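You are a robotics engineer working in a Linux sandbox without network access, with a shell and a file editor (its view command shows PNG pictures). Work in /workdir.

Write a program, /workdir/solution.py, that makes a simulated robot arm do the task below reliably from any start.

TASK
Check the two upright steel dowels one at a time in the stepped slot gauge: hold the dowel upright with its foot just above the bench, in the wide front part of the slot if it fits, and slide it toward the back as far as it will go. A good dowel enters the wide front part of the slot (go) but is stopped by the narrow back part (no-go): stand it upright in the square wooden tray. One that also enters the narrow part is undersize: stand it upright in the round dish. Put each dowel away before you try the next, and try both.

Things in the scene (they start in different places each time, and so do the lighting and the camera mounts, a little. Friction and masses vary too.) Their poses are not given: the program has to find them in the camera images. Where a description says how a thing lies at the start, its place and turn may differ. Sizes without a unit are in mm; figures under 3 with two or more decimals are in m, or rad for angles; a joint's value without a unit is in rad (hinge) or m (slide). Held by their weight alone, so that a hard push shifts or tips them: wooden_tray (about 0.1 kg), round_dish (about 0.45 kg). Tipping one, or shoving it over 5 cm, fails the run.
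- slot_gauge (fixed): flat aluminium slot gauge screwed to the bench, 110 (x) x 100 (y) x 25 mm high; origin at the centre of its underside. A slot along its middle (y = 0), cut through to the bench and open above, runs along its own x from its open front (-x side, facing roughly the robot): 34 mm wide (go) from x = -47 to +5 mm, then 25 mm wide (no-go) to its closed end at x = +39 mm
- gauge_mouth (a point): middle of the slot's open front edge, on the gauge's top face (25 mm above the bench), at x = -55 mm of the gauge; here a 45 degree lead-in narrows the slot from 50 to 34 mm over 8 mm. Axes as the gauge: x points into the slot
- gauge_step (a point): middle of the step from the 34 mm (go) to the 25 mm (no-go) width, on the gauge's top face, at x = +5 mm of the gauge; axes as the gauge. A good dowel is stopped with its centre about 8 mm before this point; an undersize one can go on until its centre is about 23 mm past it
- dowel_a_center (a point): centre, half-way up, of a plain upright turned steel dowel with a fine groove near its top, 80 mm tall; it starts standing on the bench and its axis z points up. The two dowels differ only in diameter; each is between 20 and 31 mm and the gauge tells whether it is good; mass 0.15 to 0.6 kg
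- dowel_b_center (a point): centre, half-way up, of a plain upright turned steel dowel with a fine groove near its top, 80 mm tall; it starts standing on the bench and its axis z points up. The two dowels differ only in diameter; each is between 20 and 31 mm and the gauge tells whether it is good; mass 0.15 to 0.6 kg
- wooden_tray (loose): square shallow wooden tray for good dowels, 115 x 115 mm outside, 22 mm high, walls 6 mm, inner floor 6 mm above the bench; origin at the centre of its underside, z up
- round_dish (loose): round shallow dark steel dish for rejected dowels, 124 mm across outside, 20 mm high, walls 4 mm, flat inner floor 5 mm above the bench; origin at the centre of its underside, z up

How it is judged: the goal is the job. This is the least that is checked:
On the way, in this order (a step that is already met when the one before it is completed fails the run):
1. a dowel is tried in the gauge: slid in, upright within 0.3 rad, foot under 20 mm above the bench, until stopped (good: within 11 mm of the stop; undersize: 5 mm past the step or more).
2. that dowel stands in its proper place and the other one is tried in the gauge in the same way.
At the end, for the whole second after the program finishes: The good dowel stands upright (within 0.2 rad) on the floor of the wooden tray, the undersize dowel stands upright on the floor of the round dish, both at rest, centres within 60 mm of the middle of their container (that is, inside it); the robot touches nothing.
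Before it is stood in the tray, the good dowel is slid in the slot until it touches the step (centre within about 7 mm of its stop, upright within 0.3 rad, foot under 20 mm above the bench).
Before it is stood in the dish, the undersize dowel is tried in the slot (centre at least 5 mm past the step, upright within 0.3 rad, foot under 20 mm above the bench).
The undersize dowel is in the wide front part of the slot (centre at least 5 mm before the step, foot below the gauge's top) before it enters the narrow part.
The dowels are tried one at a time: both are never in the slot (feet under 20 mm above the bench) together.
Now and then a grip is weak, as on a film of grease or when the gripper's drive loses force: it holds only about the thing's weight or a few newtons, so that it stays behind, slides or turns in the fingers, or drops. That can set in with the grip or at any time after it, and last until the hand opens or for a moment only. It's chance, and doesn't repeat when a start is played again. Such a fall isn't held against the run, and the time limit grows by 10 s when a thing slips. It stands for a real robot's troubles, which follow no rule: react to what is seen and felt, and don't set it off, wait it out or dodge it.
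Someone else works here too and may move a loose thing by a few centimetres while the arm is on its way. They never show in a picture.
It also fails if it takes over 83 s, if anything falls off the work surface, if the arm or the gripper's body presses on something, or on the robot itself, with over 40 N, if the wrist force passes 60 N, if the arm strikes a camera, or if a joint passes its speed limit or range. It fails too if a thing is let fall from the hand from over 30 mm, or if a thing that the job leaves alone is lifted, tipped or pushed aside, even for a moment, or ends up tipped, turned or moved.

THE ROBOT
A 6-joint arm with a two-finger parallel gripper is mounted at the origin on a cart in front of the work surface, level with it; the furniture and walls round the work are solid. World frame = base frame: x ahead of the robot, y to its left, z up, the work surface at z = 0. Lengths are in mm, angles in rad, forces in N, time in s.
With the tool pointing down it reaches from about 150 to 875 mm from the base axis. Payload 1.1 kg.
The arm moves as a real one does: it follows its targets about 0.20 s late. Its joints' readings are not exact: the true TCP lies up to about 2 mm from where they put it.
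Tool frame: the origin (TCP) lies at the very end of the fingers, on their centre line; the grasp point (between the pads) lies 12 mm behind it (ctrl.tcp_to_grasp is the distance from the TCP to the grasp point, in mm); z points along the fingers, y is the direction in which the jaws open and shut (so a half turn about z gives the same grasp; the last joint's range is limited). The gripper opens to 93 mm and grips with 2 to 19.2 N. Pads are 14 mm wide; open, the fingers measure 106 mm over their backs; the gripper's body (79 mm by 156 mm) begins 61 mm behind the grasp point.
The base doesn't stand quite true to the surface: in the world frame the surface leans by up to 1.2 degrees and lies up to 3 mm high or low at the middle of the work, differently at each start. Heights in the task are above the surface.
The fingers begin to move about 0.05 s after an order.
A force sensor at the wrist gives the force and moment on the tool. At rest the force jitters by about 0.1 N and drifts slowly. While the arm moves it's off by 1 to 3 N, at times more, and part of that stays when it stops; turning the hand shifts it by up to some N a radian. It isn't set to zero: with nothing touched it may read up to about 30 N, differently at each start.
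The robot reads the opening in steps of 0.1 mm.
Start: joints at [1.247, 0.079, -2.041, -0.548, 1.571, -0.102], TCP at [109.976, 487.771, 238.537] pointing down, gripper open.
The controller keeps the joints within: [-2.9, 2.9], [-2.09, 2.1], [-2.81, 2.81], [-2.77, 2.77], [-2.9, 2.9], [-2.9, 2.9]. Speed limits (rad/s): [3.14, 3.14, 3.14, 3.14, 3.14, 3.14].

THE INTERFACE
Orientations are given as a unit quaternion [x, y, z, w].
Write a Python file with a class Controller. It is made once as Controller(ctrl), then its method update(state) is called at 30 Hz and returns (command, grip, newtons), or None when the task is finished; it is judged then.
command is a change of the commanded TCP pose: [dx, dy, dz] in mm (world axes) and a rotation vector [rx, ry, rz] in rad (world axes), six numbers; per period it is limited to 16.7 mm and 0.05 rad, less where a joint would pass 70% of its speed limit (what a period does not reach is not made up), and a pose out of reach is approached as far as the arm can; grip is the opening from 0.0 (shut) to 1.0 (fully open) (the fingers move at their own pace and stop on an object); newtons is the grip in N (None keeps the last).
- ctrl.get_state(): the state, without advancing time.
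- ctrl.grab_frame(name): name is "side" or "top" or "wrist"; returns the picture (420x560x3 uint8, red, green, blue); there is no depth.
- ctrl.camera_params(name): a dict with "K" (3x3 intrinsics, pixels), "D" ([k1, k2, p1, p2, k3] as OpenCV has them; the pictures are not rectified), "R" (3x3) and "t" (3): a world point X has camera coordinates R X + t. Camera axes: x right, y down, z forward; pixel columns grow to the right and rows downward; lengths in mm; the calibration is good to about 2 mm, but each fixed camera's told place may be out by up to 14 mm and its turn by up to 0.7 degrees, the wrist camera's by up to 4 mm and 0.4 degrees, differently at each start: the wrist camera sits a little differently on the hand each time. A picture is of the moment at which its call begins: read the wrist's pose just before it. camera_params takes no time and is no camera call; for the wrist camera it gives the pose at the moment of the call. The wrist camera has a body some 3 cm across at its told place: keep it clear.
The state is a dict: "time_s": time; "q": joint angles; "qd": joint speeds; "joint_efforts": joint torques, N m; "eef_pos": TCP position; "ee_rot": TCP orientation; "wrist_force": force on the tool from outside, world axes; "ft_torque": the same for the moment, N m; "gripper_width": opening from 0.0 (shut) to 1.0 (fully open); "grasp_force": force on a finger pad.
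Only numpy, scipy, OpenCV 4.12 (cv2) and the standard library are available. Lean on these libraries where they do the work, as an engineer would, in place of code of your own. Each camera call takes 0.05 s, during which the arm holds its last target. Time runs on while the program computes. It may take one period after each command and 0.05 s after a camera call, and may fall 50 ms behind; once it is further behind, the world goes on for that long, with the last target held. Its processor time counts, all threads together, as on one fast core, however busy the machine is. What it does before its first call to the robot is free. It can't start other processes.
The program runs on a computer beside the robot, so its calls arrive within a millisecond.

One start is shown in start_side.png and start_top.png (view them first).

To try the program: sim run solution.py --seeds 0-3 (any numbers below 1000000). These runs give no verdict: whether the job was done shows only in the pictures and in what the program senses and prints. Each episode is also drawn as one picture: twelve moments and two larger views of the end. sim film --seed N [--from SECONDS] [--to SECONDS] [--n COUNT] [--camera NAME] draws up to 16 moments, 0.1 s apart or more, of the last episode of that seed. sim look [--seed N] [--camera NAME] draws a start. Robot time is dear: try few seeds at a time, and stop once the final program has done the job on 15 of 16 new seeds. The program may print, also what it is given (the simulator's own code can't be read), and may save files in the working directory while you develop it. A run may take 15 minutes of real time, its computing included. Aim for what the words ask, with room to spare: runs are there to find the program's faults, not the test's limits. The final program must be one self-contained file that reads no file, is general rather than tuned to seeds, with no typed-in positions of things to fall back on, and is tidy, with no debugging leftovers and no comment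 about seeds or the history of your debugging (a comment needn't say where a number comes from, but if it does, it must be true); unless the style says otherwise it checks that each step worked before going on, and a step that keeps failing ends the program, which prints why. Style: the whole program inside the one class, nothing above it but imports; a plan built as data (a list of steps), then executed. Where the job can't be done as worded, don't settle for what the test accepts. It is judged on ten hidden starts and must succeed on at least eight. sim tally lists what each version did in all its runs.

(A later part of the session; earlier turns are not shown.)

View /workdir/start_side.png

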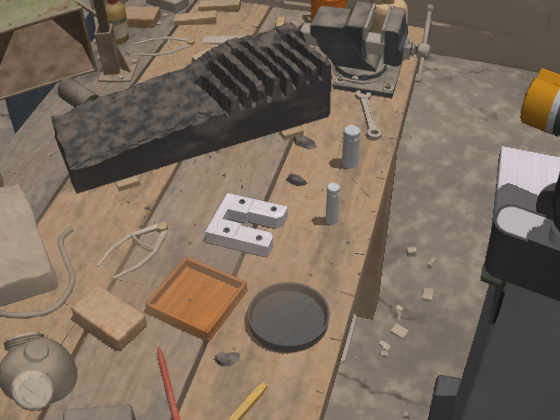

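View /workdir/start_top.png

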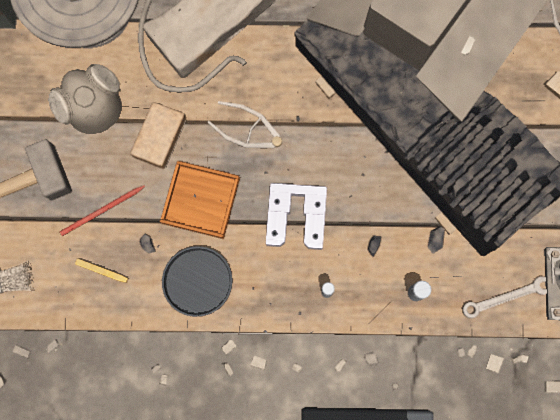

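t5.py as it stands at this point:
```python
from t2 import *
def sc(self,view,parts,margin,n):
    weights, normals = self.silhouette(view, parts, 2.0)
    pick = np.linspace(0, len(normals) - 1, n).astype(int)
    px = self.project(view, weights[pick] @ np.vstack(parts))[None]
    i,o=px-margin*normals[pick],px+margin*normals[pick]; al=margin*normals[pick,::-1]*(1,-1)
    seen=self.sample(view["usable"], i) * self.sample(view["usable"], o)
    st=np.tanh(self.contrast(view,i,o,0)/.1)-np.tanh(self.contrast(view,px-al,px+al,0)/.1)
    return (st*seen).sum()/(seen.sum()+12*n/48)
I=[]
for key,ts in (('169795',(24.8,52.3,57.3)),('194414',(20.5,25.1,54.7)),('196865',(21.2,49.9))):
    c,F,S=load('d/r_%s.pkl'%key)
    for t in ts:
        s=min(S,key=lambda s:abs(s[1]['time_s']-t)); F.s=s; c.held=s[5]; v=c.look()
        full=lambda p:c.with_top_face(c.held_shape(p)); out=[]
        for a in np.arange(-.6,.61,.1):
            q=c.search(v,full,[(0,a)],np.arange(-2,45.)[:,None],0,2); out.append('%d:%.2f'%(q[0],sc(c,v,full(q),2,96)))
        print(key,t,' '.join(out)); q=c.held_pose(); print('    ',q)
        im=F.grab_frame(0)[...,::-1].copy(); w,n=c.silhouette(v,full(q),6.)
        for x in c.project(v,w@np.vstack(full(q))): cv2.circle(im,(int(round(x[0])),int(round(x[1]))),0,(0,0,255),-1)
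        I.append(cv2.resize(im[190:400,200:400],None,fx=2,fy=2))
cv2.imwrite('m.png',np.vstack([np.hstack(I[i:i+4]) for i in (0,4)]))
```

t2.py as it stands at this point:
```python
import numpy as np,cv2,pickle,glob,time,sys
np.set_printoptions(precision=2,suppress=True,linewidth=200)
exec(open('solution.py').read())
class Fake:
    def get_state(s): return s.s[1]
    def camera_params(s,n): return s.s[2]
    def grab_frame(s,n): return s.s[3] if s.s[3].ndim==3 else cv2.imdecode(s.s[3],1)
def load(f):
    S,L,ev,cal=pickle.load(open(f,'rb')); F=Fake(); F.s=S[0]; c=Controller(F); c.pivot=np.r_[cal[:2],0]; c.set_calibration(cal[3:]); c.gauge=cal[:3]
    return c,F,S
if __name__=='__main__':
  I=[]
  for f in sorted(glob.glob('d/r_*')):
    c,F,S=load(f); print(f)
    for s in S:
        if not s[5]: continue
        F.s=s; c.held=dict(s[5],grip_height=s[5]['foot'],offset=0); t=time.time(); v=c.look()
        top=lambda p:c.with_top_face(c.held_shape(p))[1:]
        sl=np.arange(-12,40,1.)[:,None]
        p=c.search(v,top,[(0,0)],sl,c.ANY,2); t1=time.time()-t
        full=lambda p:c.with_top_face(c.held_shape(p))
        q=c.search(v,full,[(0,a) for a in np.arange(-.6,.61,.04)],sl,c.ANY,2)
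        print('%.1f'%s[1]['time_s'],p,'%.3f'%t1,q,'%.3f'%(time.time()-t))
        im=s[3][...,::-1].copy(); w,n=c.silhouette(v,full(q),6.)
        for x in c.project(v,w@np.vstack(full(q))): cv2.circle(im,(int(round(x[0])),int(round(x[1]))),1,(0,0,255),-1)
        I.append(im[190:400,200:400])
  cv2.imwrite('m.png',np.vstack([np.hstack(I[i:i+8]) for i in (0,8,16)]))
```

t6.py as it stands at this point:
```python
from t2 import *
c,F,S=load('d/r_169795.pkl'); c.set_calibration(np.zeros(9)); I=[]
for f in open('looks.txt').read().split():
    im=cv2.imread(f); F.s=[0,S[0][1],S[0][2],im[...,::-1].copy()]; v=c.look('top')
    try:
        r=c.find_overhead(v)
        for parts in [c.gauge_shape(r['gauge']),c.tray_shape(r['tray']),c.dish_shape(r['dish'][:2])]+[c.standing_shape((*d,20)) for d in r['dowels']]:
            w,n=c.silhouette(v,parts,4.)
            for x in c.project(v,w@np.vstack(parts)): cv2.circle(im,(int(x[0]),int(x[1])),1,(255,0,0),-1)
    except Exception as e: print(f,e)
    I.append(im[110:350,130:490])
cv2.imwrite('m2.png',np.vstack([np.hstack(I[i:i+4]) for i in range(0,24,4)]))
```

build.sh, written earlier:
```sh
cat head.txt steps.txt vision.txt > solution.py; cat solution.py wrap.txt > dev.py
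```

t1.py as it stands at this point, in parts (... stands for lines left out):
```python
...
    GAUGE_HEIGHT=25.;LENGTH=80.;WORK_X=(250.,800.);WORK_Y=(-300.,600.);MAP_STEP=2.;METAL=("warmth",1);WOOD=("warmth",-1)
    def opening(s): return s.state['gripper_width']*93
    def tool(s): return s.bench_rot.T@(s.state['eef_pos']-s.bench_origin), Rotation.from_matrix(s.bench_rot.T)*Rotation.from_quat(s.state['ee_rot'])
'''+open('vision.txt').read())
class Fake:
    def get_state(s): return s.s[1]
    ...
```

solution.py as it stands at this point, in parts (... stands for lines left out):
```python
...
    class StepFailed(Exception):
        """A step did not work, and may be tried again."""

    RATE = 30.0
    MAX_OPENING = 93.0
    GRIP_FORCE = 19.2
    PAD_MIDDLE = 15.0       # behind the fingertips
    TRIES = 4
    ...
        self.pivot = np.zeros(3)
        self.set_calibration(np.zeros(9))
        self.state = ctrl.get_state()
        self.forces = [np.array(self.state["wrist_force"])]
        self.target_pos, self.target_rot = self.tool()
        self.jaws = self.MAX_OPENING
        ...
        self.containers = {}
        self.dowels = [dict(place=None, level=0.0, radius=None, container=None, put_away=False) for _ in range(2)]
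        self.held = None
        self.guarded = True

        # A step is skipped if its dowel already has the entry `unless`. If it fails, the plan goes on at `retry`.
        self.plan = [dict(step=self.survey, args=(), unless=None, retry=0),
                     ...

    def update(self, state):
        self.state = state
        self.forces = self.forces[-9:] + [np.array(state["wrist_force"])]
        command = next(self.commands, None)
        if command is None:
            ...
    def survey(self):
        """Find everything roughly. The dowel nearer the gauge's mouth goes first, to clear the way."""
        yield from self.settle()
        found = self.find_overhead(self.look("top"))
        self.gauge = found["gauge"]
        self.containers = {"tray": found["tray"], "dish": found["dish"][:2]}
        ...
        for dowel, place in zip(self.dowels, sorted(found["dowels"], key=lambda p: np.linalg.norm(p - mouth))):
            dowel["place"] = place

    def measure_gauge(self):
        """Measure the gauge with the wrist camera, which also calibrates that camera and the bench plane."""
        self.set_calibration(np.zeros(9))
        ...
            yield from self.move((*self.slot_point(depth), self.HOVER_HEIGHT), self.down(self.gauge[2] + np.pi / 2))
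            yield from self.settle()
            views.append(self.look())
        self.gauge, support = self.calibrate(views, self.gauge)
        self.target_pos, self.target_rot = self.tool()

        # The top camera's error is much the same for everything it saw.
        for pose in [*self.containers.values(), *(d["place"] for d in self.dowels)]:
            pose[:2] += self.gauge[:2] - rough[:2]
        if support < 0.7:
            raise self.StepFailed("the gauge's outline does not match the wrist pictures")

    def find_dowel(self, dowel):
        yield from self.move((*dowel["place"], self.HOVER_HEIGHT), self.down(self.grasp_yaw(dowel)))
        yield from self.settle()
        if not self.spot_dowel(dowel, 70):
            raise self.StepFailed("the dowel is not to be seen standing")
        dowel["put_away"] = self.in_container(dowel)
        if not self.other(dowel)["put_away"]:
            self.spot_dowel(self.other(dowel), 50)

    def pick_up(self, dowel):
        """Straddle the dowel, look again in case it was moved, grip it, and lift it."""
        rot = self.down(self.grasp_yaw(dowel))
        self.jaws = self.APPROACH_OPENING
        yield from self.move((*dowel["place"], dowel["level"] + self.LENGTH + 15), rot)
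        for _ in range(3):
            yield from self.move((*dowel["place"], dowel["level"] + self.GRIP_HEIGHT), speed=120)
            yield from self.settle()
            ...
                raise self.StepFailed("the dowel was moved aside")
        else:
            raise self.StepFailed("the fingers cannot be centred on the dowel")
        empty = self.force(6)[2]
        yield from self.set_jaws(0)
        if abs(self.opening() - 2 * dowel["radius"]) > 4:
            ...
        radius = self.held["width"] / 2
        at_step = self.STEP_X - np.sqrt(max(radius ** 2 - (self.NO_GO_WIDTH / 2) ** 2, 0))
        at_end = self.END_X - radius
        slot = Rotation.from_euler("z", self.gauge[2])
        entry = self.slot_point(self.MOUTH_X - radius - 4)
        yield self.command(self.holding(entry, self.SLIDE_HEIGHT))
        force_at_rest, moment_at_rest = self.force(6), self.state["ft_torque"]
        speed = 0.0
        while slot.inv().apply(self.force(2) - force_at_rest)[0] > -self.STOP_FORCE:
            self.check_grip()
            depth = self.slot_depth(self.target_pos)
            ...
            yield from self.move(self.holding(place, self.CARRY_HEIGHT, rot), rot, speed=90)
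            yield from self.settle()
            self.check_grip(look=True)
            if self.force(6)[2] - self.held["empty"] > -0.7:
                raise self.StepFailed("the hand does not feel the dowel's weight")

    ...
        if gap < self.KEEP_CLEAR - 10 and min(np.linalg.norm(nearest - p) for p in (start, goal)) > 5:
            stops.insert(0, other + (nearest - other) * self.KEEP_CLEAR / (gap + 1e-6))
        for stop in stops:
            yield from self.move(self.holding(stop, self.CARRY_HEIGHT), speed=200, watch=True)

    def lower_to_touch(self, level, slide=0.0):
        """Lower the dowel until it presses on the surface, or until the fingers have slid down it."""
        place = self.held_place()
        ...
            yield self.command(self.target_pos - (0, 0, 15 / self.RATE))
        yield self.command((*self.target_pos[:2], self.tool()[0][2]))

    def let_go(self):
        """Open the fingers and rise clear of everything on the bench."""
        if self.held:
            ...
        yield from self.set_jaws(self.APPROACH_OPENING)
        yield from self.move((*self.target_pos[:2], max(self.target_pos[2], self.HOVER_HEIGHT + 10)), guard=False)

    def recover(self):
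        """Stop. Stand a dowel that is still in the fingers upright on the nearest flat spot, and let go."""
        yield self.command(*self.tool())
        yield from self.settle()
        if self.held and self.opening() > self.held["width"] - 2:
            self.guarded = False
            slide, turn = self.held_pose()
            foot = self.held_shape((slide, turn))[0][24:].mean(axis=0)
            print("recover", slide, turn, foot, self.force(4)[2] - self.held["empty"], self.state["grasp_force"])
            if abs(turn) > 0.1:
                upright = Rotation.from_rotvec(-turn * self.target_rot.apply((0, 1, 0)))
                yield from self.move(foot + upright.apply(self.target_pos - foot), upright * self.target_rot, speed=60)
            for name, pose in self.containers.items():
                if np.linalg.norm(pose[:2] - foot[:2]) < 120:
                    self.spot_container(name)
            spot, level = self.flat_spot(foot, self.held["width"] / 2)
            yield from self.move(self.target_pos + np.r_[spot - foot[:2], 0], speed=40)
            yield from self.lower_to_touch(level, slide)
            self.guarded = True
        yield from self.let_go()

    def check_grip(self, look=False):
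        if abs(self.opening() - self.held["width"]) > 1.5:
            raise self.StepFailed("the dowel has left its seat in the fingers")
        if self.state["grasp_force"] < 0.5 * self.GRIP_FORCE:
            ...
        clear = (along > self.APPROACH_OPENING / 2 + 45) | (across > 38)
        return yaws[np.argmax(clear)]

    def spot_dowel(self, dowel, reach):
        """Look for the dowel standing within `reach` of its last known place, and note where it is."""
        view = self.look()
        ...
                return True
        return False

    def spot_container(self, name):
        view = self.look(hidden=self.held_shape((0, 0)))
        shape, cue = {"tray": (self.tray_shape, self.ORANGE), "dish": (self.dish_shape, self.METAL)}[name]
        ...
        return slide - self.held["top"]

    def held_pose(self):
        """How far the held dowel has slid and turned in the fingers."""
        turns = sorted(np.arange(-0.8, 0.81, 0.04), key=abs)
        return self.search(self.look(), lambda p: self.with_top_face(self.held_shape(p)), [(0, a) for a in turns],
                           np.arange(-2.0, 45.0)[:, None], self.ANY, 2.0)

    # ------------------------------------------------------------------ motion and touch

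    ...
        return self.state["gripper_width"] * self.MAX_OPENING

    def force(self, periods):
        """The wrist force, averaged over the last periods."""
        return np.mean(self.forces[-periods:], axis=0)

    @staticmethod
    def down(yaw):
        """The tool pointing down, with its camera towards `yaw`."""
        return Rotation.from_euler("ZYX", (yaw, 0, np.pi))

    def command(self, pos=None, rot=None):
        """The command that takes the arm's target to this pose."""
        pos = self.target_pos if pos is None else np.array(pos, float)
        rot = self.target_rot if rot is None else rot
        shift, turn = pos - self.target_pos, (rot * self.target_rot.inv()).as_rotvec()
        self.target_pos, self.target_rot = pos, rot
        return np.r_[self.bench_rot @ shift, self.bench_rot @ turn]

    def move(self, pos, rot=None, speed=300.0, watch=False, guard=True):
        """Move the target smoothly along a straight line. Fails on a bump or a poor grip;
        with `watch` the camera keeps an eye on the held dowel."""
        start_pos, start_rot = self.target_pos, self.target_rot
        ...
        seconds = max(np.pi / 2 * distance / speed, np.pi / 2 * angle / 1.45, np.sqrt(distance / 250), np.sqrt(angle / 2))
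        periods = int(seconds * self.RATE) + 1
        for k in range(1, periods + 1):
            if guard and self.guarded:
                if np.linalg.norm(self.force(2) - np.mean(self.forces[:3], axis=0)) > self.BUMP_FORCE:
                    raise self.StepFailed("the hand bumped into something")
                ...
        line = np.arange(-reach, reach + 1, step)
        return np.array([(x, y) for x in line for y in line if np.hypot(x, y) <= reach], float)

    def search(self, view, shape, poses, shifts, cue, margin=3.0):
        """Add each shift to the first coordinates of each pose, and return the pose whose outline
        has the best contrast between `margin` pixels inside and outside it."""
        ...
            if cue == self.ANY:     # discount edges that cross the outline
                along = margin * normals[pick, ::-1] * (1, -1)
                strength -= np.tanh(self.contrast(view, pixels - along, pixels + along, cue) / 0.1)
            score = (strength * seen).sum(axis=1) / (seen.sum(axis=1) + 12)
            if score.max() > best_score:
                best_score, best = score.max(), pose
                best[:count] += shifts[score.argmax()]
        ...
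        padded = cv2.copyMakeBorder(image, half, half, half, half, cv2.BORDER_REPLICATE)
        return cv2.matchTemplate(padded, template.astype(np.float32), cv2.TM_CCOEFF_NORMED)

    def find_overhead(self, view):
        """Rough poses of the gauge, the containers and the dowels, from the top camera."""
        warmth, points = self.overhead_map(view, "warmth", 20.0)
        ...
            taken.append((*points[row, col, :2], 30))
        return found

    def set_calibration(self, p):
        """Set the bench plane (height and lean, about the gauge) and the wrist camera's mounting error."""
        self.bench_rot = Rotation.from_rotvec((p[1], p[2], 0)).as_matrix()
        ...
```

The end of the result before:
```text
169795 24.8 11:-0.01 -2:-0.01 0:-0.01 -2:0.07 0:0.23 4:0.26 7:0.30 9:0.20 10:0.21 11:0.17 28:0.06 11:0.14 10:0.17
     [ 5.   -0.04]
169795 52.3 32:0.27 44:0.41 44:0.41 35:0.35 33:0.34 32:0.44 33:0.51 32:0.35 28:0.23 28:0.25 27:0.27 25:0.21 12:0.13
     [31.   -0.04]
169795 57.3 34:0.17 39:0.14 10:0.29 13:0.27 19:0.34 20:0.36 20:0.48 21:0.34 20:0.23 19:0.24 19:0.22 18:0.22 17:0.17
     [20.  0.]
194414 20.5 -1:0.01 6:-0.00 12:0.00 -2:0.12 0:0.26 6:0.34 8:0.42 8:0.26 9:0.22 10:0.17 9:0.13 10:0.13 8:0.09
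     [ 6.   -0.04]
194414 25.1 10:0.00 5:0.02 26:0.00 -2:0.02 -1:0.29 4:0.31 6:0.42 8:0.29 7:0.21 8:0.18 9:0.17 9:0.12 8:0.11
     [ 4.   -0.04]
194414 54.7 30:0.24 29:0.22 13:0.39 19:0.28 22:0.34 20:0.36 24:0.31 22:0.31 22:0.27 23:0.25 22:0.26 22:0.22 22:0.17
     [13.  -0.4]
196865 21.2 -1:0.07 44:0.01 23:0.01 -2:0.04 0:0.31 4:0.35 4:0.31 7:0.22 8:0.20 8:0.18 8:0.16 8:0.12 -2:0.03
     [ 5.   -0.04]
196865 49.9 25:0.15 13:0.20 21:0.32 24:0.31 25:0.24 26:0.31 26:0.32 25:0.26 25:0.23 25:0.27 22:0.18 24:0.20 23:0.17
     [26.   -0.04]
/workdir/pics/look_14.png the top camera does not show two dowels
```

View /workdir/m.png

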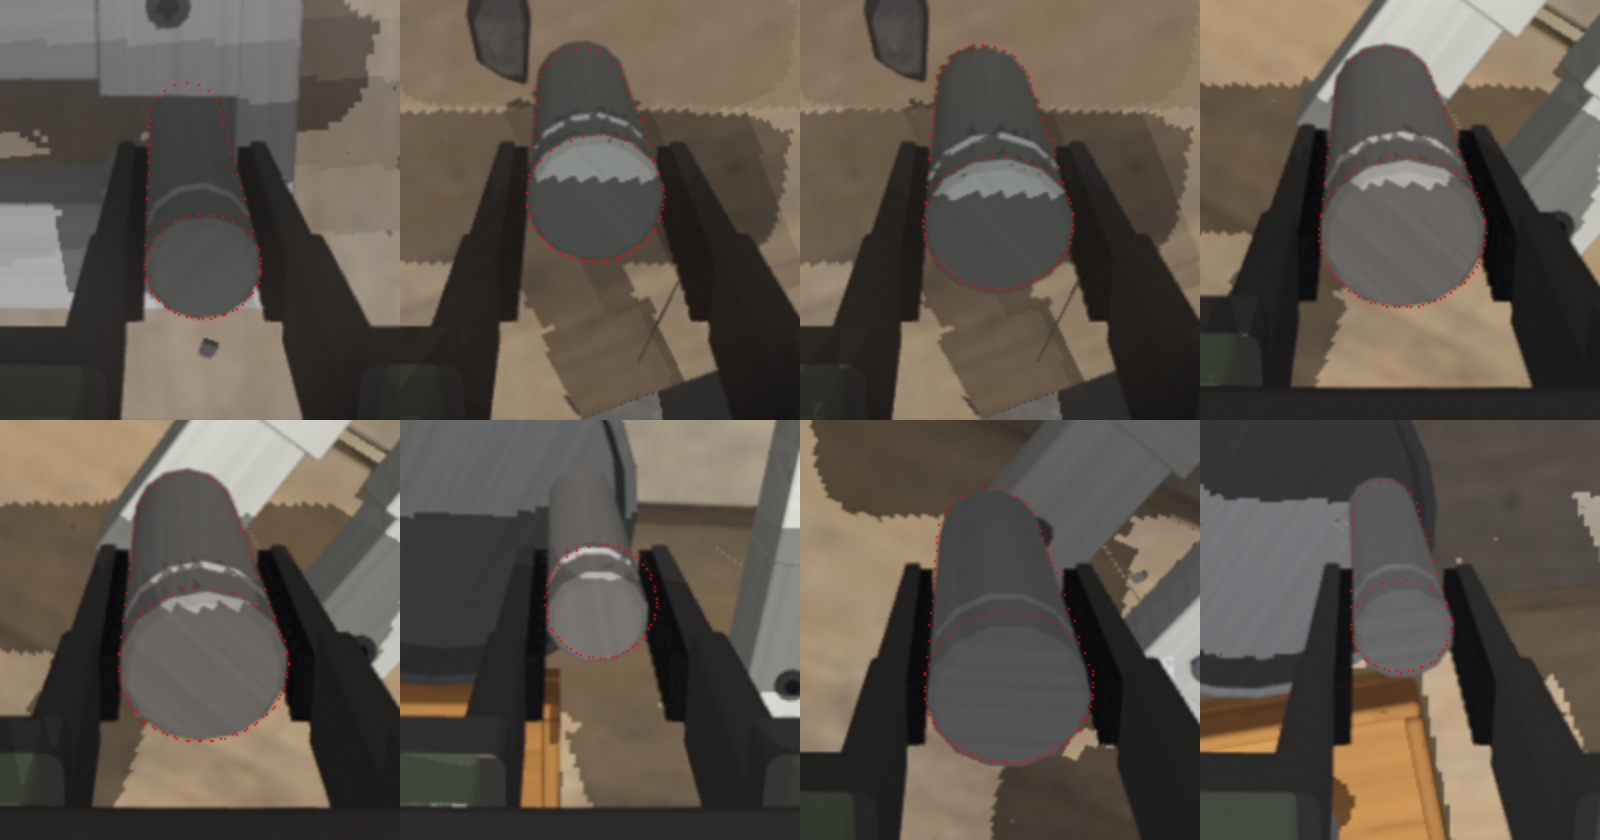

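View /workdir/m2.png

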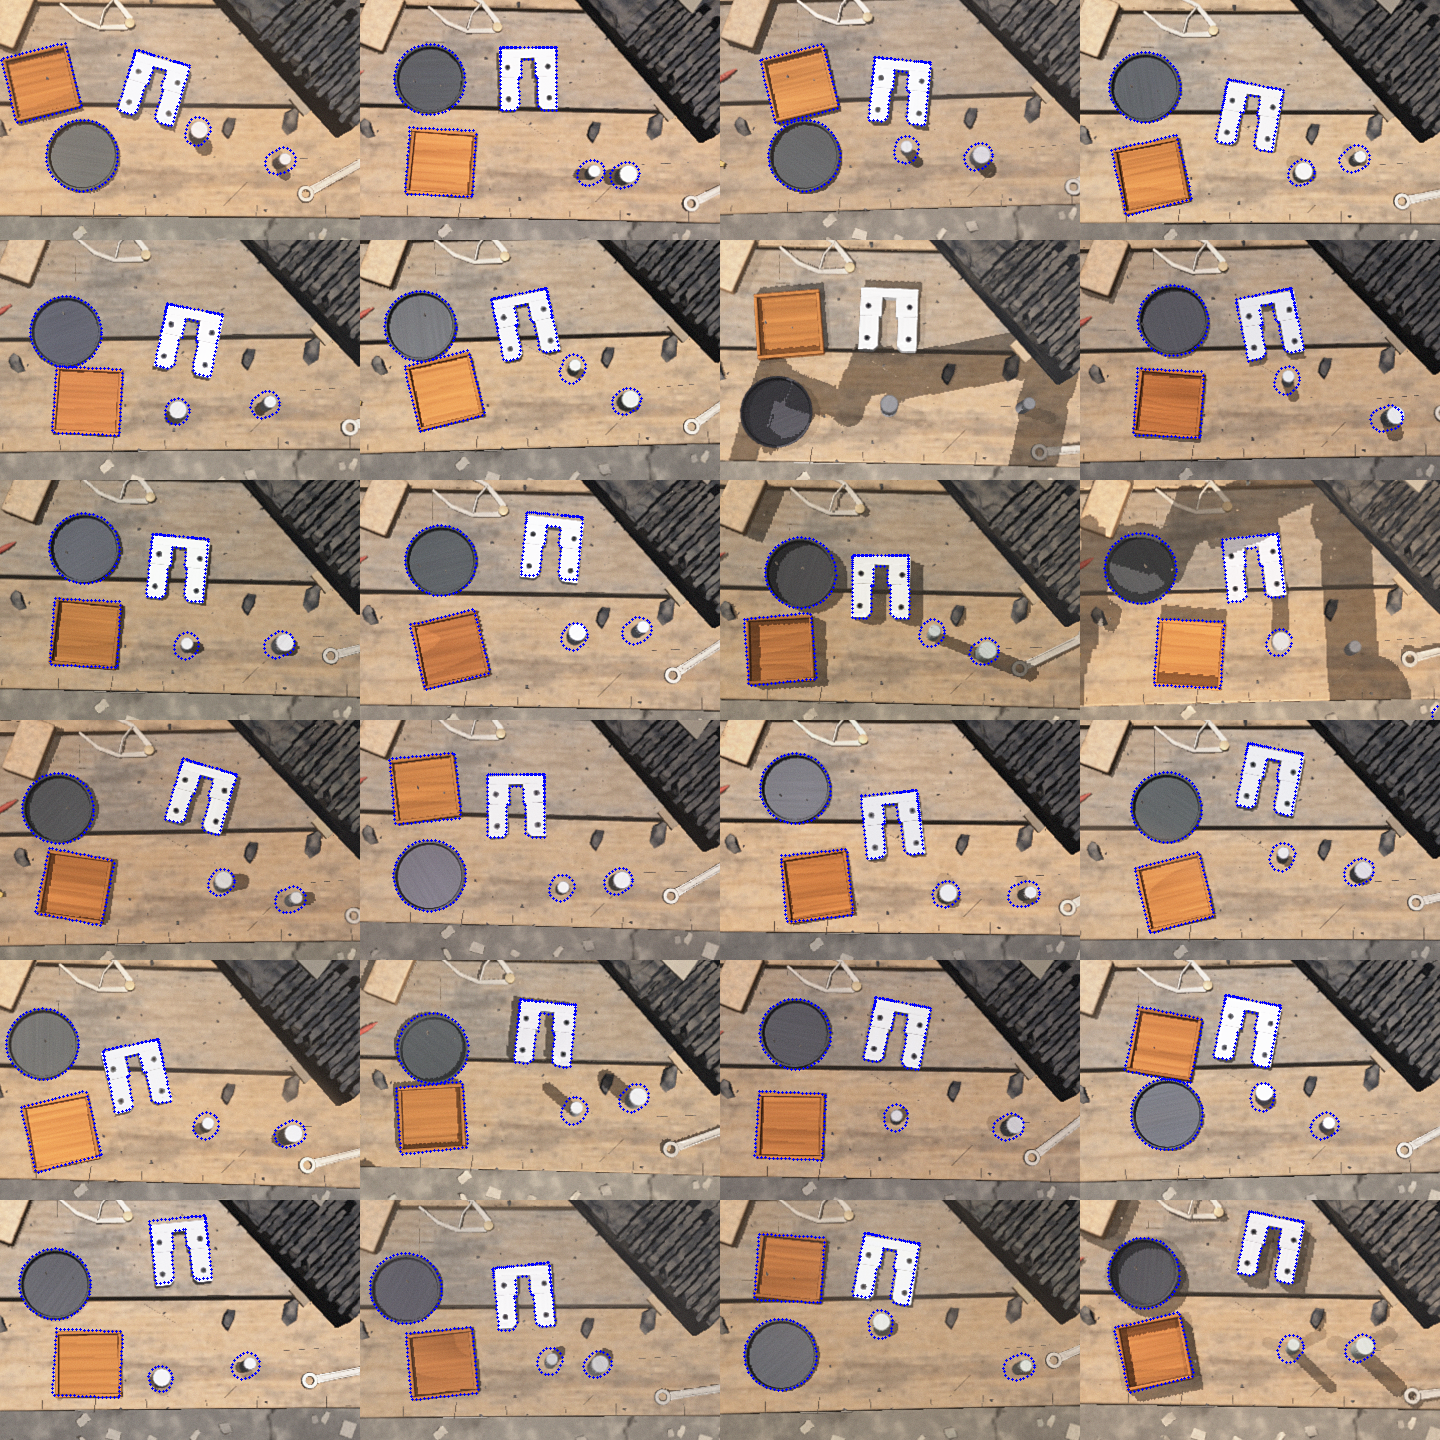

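```bash
cd /workdir; cat > snap.py <<'E'
import pickle
class Controller:
    def __init__(s,c):
        S=[(n,c.get_state(),c.camera_params(n),c.grab_frame(n)) for n in('top','side')]
        pickle.dump(S,open('d/s_%d.pkl'%(abs(S[0][2]['t'][0])*1000),'wb'))
    def update(s,st): return None
E
rm inject.json; sim run snap.py --seeds 100-123 | tail -1
python3 - <<'E'
s=open('vision.txt').read()
a=s.index("    def find_overhead");b=s.index("    def set_calibration")
s=s[:a]+'''    def find_fixtures(self, top):
        """Rough poses of the gauge, the tray and the dish, from the top picture."""
        warmth, points = self.overhead_map(top, "warmth", 20.0)
        darkness, _ = self.overhead_map(top, "darkness", 20.0)
        metal = np.maximum(np.median(warmth) - warmth, -0.1)
        poses = []
        for name, image, shape, yaws in (
                ("gauge", metal - 0.3 * darkness, self.gauge_shape, np.arange(-0.9, 0.91, 0.1)),
                ("tray", warmth, self.tray_shape, np.arange(-0.8, 0.8, 0.15)),
                ("dish", metal + 0.1 * darkness, self.dish_shape, [0.0])):
            scores = np.array([self.match_plan_view(image, shape((0, 0, yaw)), 170) for yaw in yaws])
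            k, row, col = np.unravel_index(scores.argmax(), scores.shape)
            print(name, round(scores.max(), 2), end=' ')
            if scores.max() < 0.5:
                raise self.StepFailed(f"the top camera does not show the {name}")
            poses.append(np.r_[points[row, col, :2], yaws[k]])
        return poses

    def find_dowels(self, top, side):
        """Rough places of the dowels: the two small grey spots in the top picture that look most
        like an upright cylinder in the side picture."""
        gauge_in_side = self.search(side, self.gauge_shape, [self.gauge], self.disc(60, 3), self.METAL)
        disagreement = gauge_in_side[:2] - self.gauge[:2]
        warmth, points = self.overhead_map(top, "warmth", self.LENGTH / 2)
        spots = self.match_plan_view(-warmth, self.standing_shape((0, 0, 14)), 56)
        spots *= np.clip((np.median(warmth) - warmth) / 0.25, 0, 1) * (self.levels(points[..., :2]) == 0)
        candidates = []
        for _ in range(10):
            place, score = points[np.unravel_index(spots.argmax(), spots.shape)][:2], spots.max()
            spots[np.linalg.norm(points[..., :2] - place, axis=-1) < 30] = 0
            pose = self.search(side, self.standing_shape, [(*(place + disagreement), r) for r in (10.5, 12.5, 14.5)],
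                               self.disc(16, 2), self.METAL, 2.0)
            _, support = self.fit([side], self.standing_shape, pose, np.array([3, 3, 1]), self.METAL, (3,))
            candidates.append((score * support, place))
        candidates.sort(key=lambda candidate: -candidate[0])
        print(disagreement, np.array([c[0] for c in candidates]))
        if candidates[1][0] < 0.3:
            raise self.StepFailed("the cameras do not show two standing dowels")
        return [place for _, place in candidates[:2]]

'''+s[b:]
s=s.replace("cue, margin=3.0):","cue, margin=3.0, handicap=lambda pose: 0.0):")
s=s.replace("(seen.sum(axis=1) + 12)\n","(seen.sum(axis=1) + 12) - handicap(pose)\n")
open('vision.txt','w').write(s)

s=open('steps.txt').read()
a=s.index('        found = self.find_overhead');b=s.index("    def measure_gauge")
s=s[:a]+'''        top, side = self.look("top"), self.look("side")
        self.gauge, tray, dish = self.find_fixtures(top)
        self.containers = {"tray": tray, "dish": dish[:2]}
        mouth = self.slot_point(self.MOUTH_X)
        places = sorted(self.find_dowels(top, side), key=lambda place: np.linalg.norm(place - mouth))
        for dowel, place in zip(self.dowels, places):
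            dowel["place"] = place

'''+s[b:]
a=s.index('        self.gauge, support = self.calibrate');b=s.index("    def pick_up")
s=s[:a]+'''        self.gauge, support = self.calibrate(views, self.gauge)
        self.target_pos, self.target_rot = self.tool()
        if support < 0.7:
            self.gauge = rough
            raise self.StepFailed("the gauge's outline does not match the wrist pictures")

        # The top camera's error is much the same for everything it saw.
        for pose in [*self.containers.values(), *(d["place"] for d in self.dowels)]:
            pose[:2] += self.gauge[:2] - rough[:2]

    def find_dowel(self, dowel):
        """Look for the dowel from just above its last known place, then more widely from higher up."""
        for height, reach in ((self.HOVER_HEIGHT, 65), (200, 130)):
            yield from self.move((*dowel["place"], height), self.down(self.grasp_yaw(dowel)))
            yield from self.settle()
            if self.spot_dowel(dowel, reach):
                break
        else:
            raise self.StepFailed("the dowel is not to be seen standing")
        dowel["put_away"] = self.in_container(dowel)
        if not self.other(dowel)["put_away"]:
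            self.spot_dowel(self.other(dowel), 50, on_wood=True)

'''+s[b:]
s=s.replace("empty = self.force(6)[2]","empty = self.load(6)")
s=s.replace('if self.force(6)[2] - self.held["empty"] > -0.7:','if self.load(6) - self.held["empty"] < 0.7:')
s=s.replace("        slot = Rotation.from_euler","        slot = Rotation.from_euler")
s=s.replace("while slot.inv().apply(self.force(2) - force_at_rest)[0] > -self.STOP_FORCE:","while (slot.inv() * self.target_rot).apply(self.force(2) - force_at_rest)[0] > -self.STOP_FORCE:")
a=s.index('    def lower_to_touch');b=s.index("    def let_go")
s=s[:a]+'''    def lower_to_touch(self, level, slide=0.0, guard=True):
        """Lower the dowel until it presses on the surface, or until the fingers have slid down it."""
        place = self.held_place()
        above, lowest = self.holding(place, level + slide + 6), self.holding(place, level - 5)
        if above[2] < self.target_pos[2]:
            yield from self.move(above, speed=80, guard=guard)
        while self.load(2) > self.held["empty"] - 0.3 and self.tool()[0][2] > lowest[2]:
            yield self.command(self.target_pos - (0, 0, 14 / self.RATE))
        yield self.command((*self.target_pos[:2], self.tool()[0][2]))

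'''+s[b:]
a=s.index('    def recover');b=s.index("    def check_grip")
s=s[:a]+'''    def recover(self):
        """Stop. Stand a dowel that is still in the fingers upright on the nearest flat spot, and let go."""
        here = self.tool()
        for _ in range(4):
            yield self.command(*here)
        yield from self.settle()
        if self.held and self.opening() > self.held["width"] - 2:
            slide, turn = self.held_pose()
            foot = np.split(self.held_shape((slide, turn))[0], 2)[1].mean(axis=0)
            for name, pose in self.containers.items():
                if np.linalg.norm(pose[:2] - foot[:2]) < 120:
                    self.spot_container(name)
            spot, level = self.flat_spot(foot, self.held["width"] / 2)
            if abs(turn) > 0.1:
                upright = Rotation.from_rotvec(-turn * self.target_rot.apply((0, 1, 0)))
                pos = foot + upright.apply(self.target_pos - foot)
                yield from self.move(pos, upright * self.target_rot, speed=60, guard=False)
            yield from self.move(self.target_pos + np.r_[spot - foot[:2], 0], speed=40, guard=False)
            yield from self.lower_to_touch(level, slide, guard=False)
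            self.held["dowel"]["place"], self.held = spot, None
        yield from self.let_go()

'''+s[b:]
s=s.replace("if guard and self.guarded:","if guard:")
s=s.replace("speed=200, watch=True","speed=170, watch=True")
s=s.replace('''        """The wrist force, averaged over the last periods."""
        return np.mean(self.forces[-periods:], axis=0)
''','''        """The wrist force in the tool frame, where the sensor's offset is steady, averaged over the last periods."""
        return np.mean(self.forces[-periods:], axis=0)

    def load(self, periods):
        """The pull along the fingers."""
        return self.force(periods)[2]
''')
a=s.index('    def command');b=s.index("    def move(")
s=s[:a]+'''    def command(self, pos=None, rot=None):
        """The command that takes the arm's target to this pose, or as far towards it as one period allows."""
        shift = np.zeros(3) if pos is None else pos - self.target_pos
        turn = np.zeros(3) if rot is None else (rot * self.target_rot.inv()).as_rotvec()
        shift /= max(1.0, np.linalg.norm(shift) / self.MAX_SHIFT)
        turn /= max(1.0, np.linalg.norm(turn) / self.MAX_TURN)
        self.target_pos, self.target_rot = self.target_pos + shift, Rotation.from_rotvec(turn) * self.target_rot
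        return np.r_[self.bench_rot @ shift, self.bench_rot @ turn]

'''+s[b:]
a=s.index('    def spot_dowel');b=s.index("    def spot_container")
s=s[:a]+'''    def spot_dowel(self, dowel, reach, on_wood=False):
        """Look for the dowel standing within `reach` of its last known place, and note where it is.
        Its colour shows it best; unless it is known to be `on_wood`, any edges will do if that fails."""
        view = self.look()
        shifts = self.disc(reach, 2.5)
        shifts = shifts[np.linalg.norm(dowel["place"] + shifts - self.other(dowel)["place"], axis=1) > 25]
        radii = [dowel["radius"]] if dowel["radius"] else [10.5, 12.5, 14.5]
        spread = np.array([5, 5, 0.02 if dowel["radius"] else 2])
        level = float(self.levels(dowel["place"]))

        def outline(pose):
            return self.standing_shape(pose, level)

        ways = [(self.METAL, outline, 0.7), (self.ANY, lambda pose: self.with_top_face(outline(pose)), 0.5)]
        for cue, shape, needed in ways[:1] if on_wood else ways:
            pose = self.search(view, shape, [(*dowel["place"], r) for r in radii], shifts, cue, 2.5)
            pose, support = self.fit([view], shape, pose, spread, cue, (5, 3))
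            if support > needed:
                dowel.update(place=pose[:2], radius=pose[2], level=level)
                return True
        return False

'''+s[b:]
s=s.replace('''        """How far the held dowel has slid and turned in the fingers."""
        turns = sorted(np.arange(-0.8, 0.81, 0.04), key=abs)
        return self.search(self.look(), lambda p: self.with_top_face(self.held_shape(p)), [(0, a) for a in turns],
                           np.arange(-2.0, 45.0)[:, None], self.ANY, 2.0)
''','''        """How far the held dowel has slid and turned in the fingers. A turn needs clear evidence."""
        poses = [(0, turn) for turn in np.arange(-0.8, 0.81, 0.04)]
        return self.search(self.look(), lambda p: self.with_top_face(self.held_shape(p)), poses,
                           np.arange(-2.0, 45.0)[:, None], self.ANY, 2.0, handicap=lambda p: 0.4 * abs(p[1]))
''')
open('steps.txt','w').write(s)
s=open('head.txt').read()
s=s.replace("        self.guarded = True\n","").replace('self.forces = [np.array(self.state["wrist_force"])]','self.forces = []')
s=s.replace('[np.array(state["wrist_force"])]','[Rotation.from_quat(state["ee_rot"]).inv().apply(state["wrist_force"])]')
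s=s.replace("    RATE = 30.0\n","    RATE = 30.0\n    MAX_SHIFT, MAX_TURN = 16.5, 0.0495  # per period\n")
open('head.txt','w').write(s)
E
sh build.sh; python3 t5.py | grep '\['; cat > t6.py <<'E'
from t2 import *
I=[]
for f in sorted(glob.glob('d/s_*')):
    S=pickle.load(open(f,'rb')); F=Fake(); F.s=S[0]; c=Controller(F); v=c.look('top'); F.s=S[1]; sd=c.look('side'); im=S[0][3][...,::-1].copy()
    try:
        t=time.time(); g,tr,di=c.find_fixtures(v); c.gauge=g; c.containers=dict(tray=tr,dish=di[:2]); D=c.find_dowels(v,sd)
        for parts in [c.gauge_shape(g),c.tray_shape(tr),c.dish_shape(di[:2])]+[c.standing_shape((*d,20)) for d in D]:
            w,n=c.silhouette(v,parts,4.)
            for x in c.project(v,w@np.vstack(parts)): cv2.circle(im,(int(x[0]),int(x[1])),1,(255,0,0),-1)
    except Exception as e: print(f,e)
    I.append(im[110:350,130:490])
print(time.time()-t)
cv2.imwrite('m2.png',np.vstack([np.hstack(I[i:i+4]) for i in range(0,24,4)]))
E
OMP_NUM_THREADS=1 python3 t6.py
```

View /workdir/m2.png

```text
24 run
     [ 5.   -0.04]
     [33.  0.]
     [20.  0.]
     [ 6.   -0.04]
     [ 4.   -0.04]
     [21.   -0.04]
     [ 5.   -0.04]
     [26.  0.]
gauge 0.89 tray 0.95 dish 0.92 [ 3. 30.] [0.9  0.77 0.3  0.24 0.21 0.2  0.17 0.17 0.17 0.13]
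gauge 0.85 tray 0.97 dish 0.96 [6. 3.] [0.86 0.8  0.22 0.21 0.21 0.2  0.18 0.17 0.14 0.11]
gauge 0.84 tray 0.94 dish 0.91 [ 3. 24.] [0.82 0.76 0.22 0.22 0.18 0.16 0.15 0.15 0.1  0.1 ]
gauge 0.89 tray 0.97 dish 0.93 [-3. 36.] [0.76 0.71 0.35 0.25 0.24 0.18 0.17 0.15 0.11 0.03]
gauge 0.91 tray 0.96 dish 0.92 [18. 30.] [0.66 0.66 0.21 0.2  0.17 0.16 0.16 0.15 0.09 0.08]
gauge 0.86 tray 0.97 dish 0.93 [ 6. -9.] [0.64 0.62 0.23 0.22 0.21 0.19 0.17 0.14 0.13 0.12]
gauge 0.89 tray 0.96 dish 0.91 [ 36. -36.] [0.86 0.81 0.3  0.19 0.17 0.13 0.13 0.12 0.1  0.08]
gauge 0.9 tray 0.96 dish 0.91 [  9. -24.] [0.9  0.78 0.34 0.2  0.19 0.18 0.17 0.15 0.13 0.05]
gauge 0.88 tray 0.95 dish 0.93 [12. 15.] [0.91 0.84 0.21 0.21 0.2  0.18 0.18 0.16 0.14 0.11]
gauge 0.89 tray 0.97 dish 0.93 [ 6. -6.] [0.8  0.73 0.31 0.24 0.21 0.21 0.19 0.17 0.16 0.16]
gauge 0.89 tray 0.95 dish 0.96 [  3. -12.] [0.7  0.58 0.26 0.26 0.25 0.24 0.14 0.13 0.12 0.05]
gauge 0.91 tray 0.97 dish 0.93 [ 9. 12.] [0.8  0.77 0.28 0.27 0.22 0.2  0.19 0.17 0.16 0.12]
gauge 0.92 tray 0.94 dish 0.97 [ 21. -27.] [0.88 0.73 0.31 0.19 0.18 0.17 0.16 0.16 0.13 0.12]
gauge 0.87 tray 0.97 dish 0.93 [-12. -21.] [0.76 0.75 0.28 0.25 0.22 0.2  0.16 0.16 0.14 0.13]
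gauge 0.89 tray 0.96 dish 0.92 [ 6. 18.] [0.79 0.77 0.24 0.2  0.16 0.15 0.15 0.12 0.12 0.09]
gauge 0.9 tray 0.96 dish 0.9 [ 9. -6.] [0.79 0.74 0.19 0.19 0.18 0.14 0.11 0.09 0.09 0.07]
gauge 0.87 tray 0.96 dish 0.93 [ -9. -12.] [0.72 0.61 0.29 0.22 0.21 0.18 0.13 0.12 0.12 0.11]
gauge 0.87 tray 0.97 dish 0.96 [-12.  15.] [0.72 0.72 0.33 0.29 0.24 0.23 0.18 0.17 0.11 0.11]
gauge 0.91 tray 0.94 dish 0.93 [-3.  9.] [0.7  0.68 0.22 0.22 0.22 0.21 0.19 0.18 0.17 0.1 ]
gauge 0.89 tray 0.95 dish 0.91 [15. -3.] [0.9  0.83 0.25 0.25 0.17 0.17 0.17 0.14 0.14 0.1 ]
gauge 0.92 tray 0.93 dish 0.93 [-3. -6.] [0.85 0.8  0.3  0.23 0.22 0.22 0.21 0.14 0.14 0.09]
gauge 0.91 tray 0.96 dish 0.93 [ -6. -42.] [0.8  0.8  0.23 0.21 0.2  0.18 0.17 0.16 0.11 0.11]
gauge 0.92 tray 0.95 dish 0.97 [-15. -33.] [0.78 0.72 0.2  0.18 0.17 0.16 0.13 0.12 0.12 0.09]
gauge 0.87 tray 0.92 dish 0.92 [-21. -33.] [0.73 0.71 0.33 0.27 0.22 0.19 0.16 0.15 0.1  0.1 ]
0.47336530685424805
```

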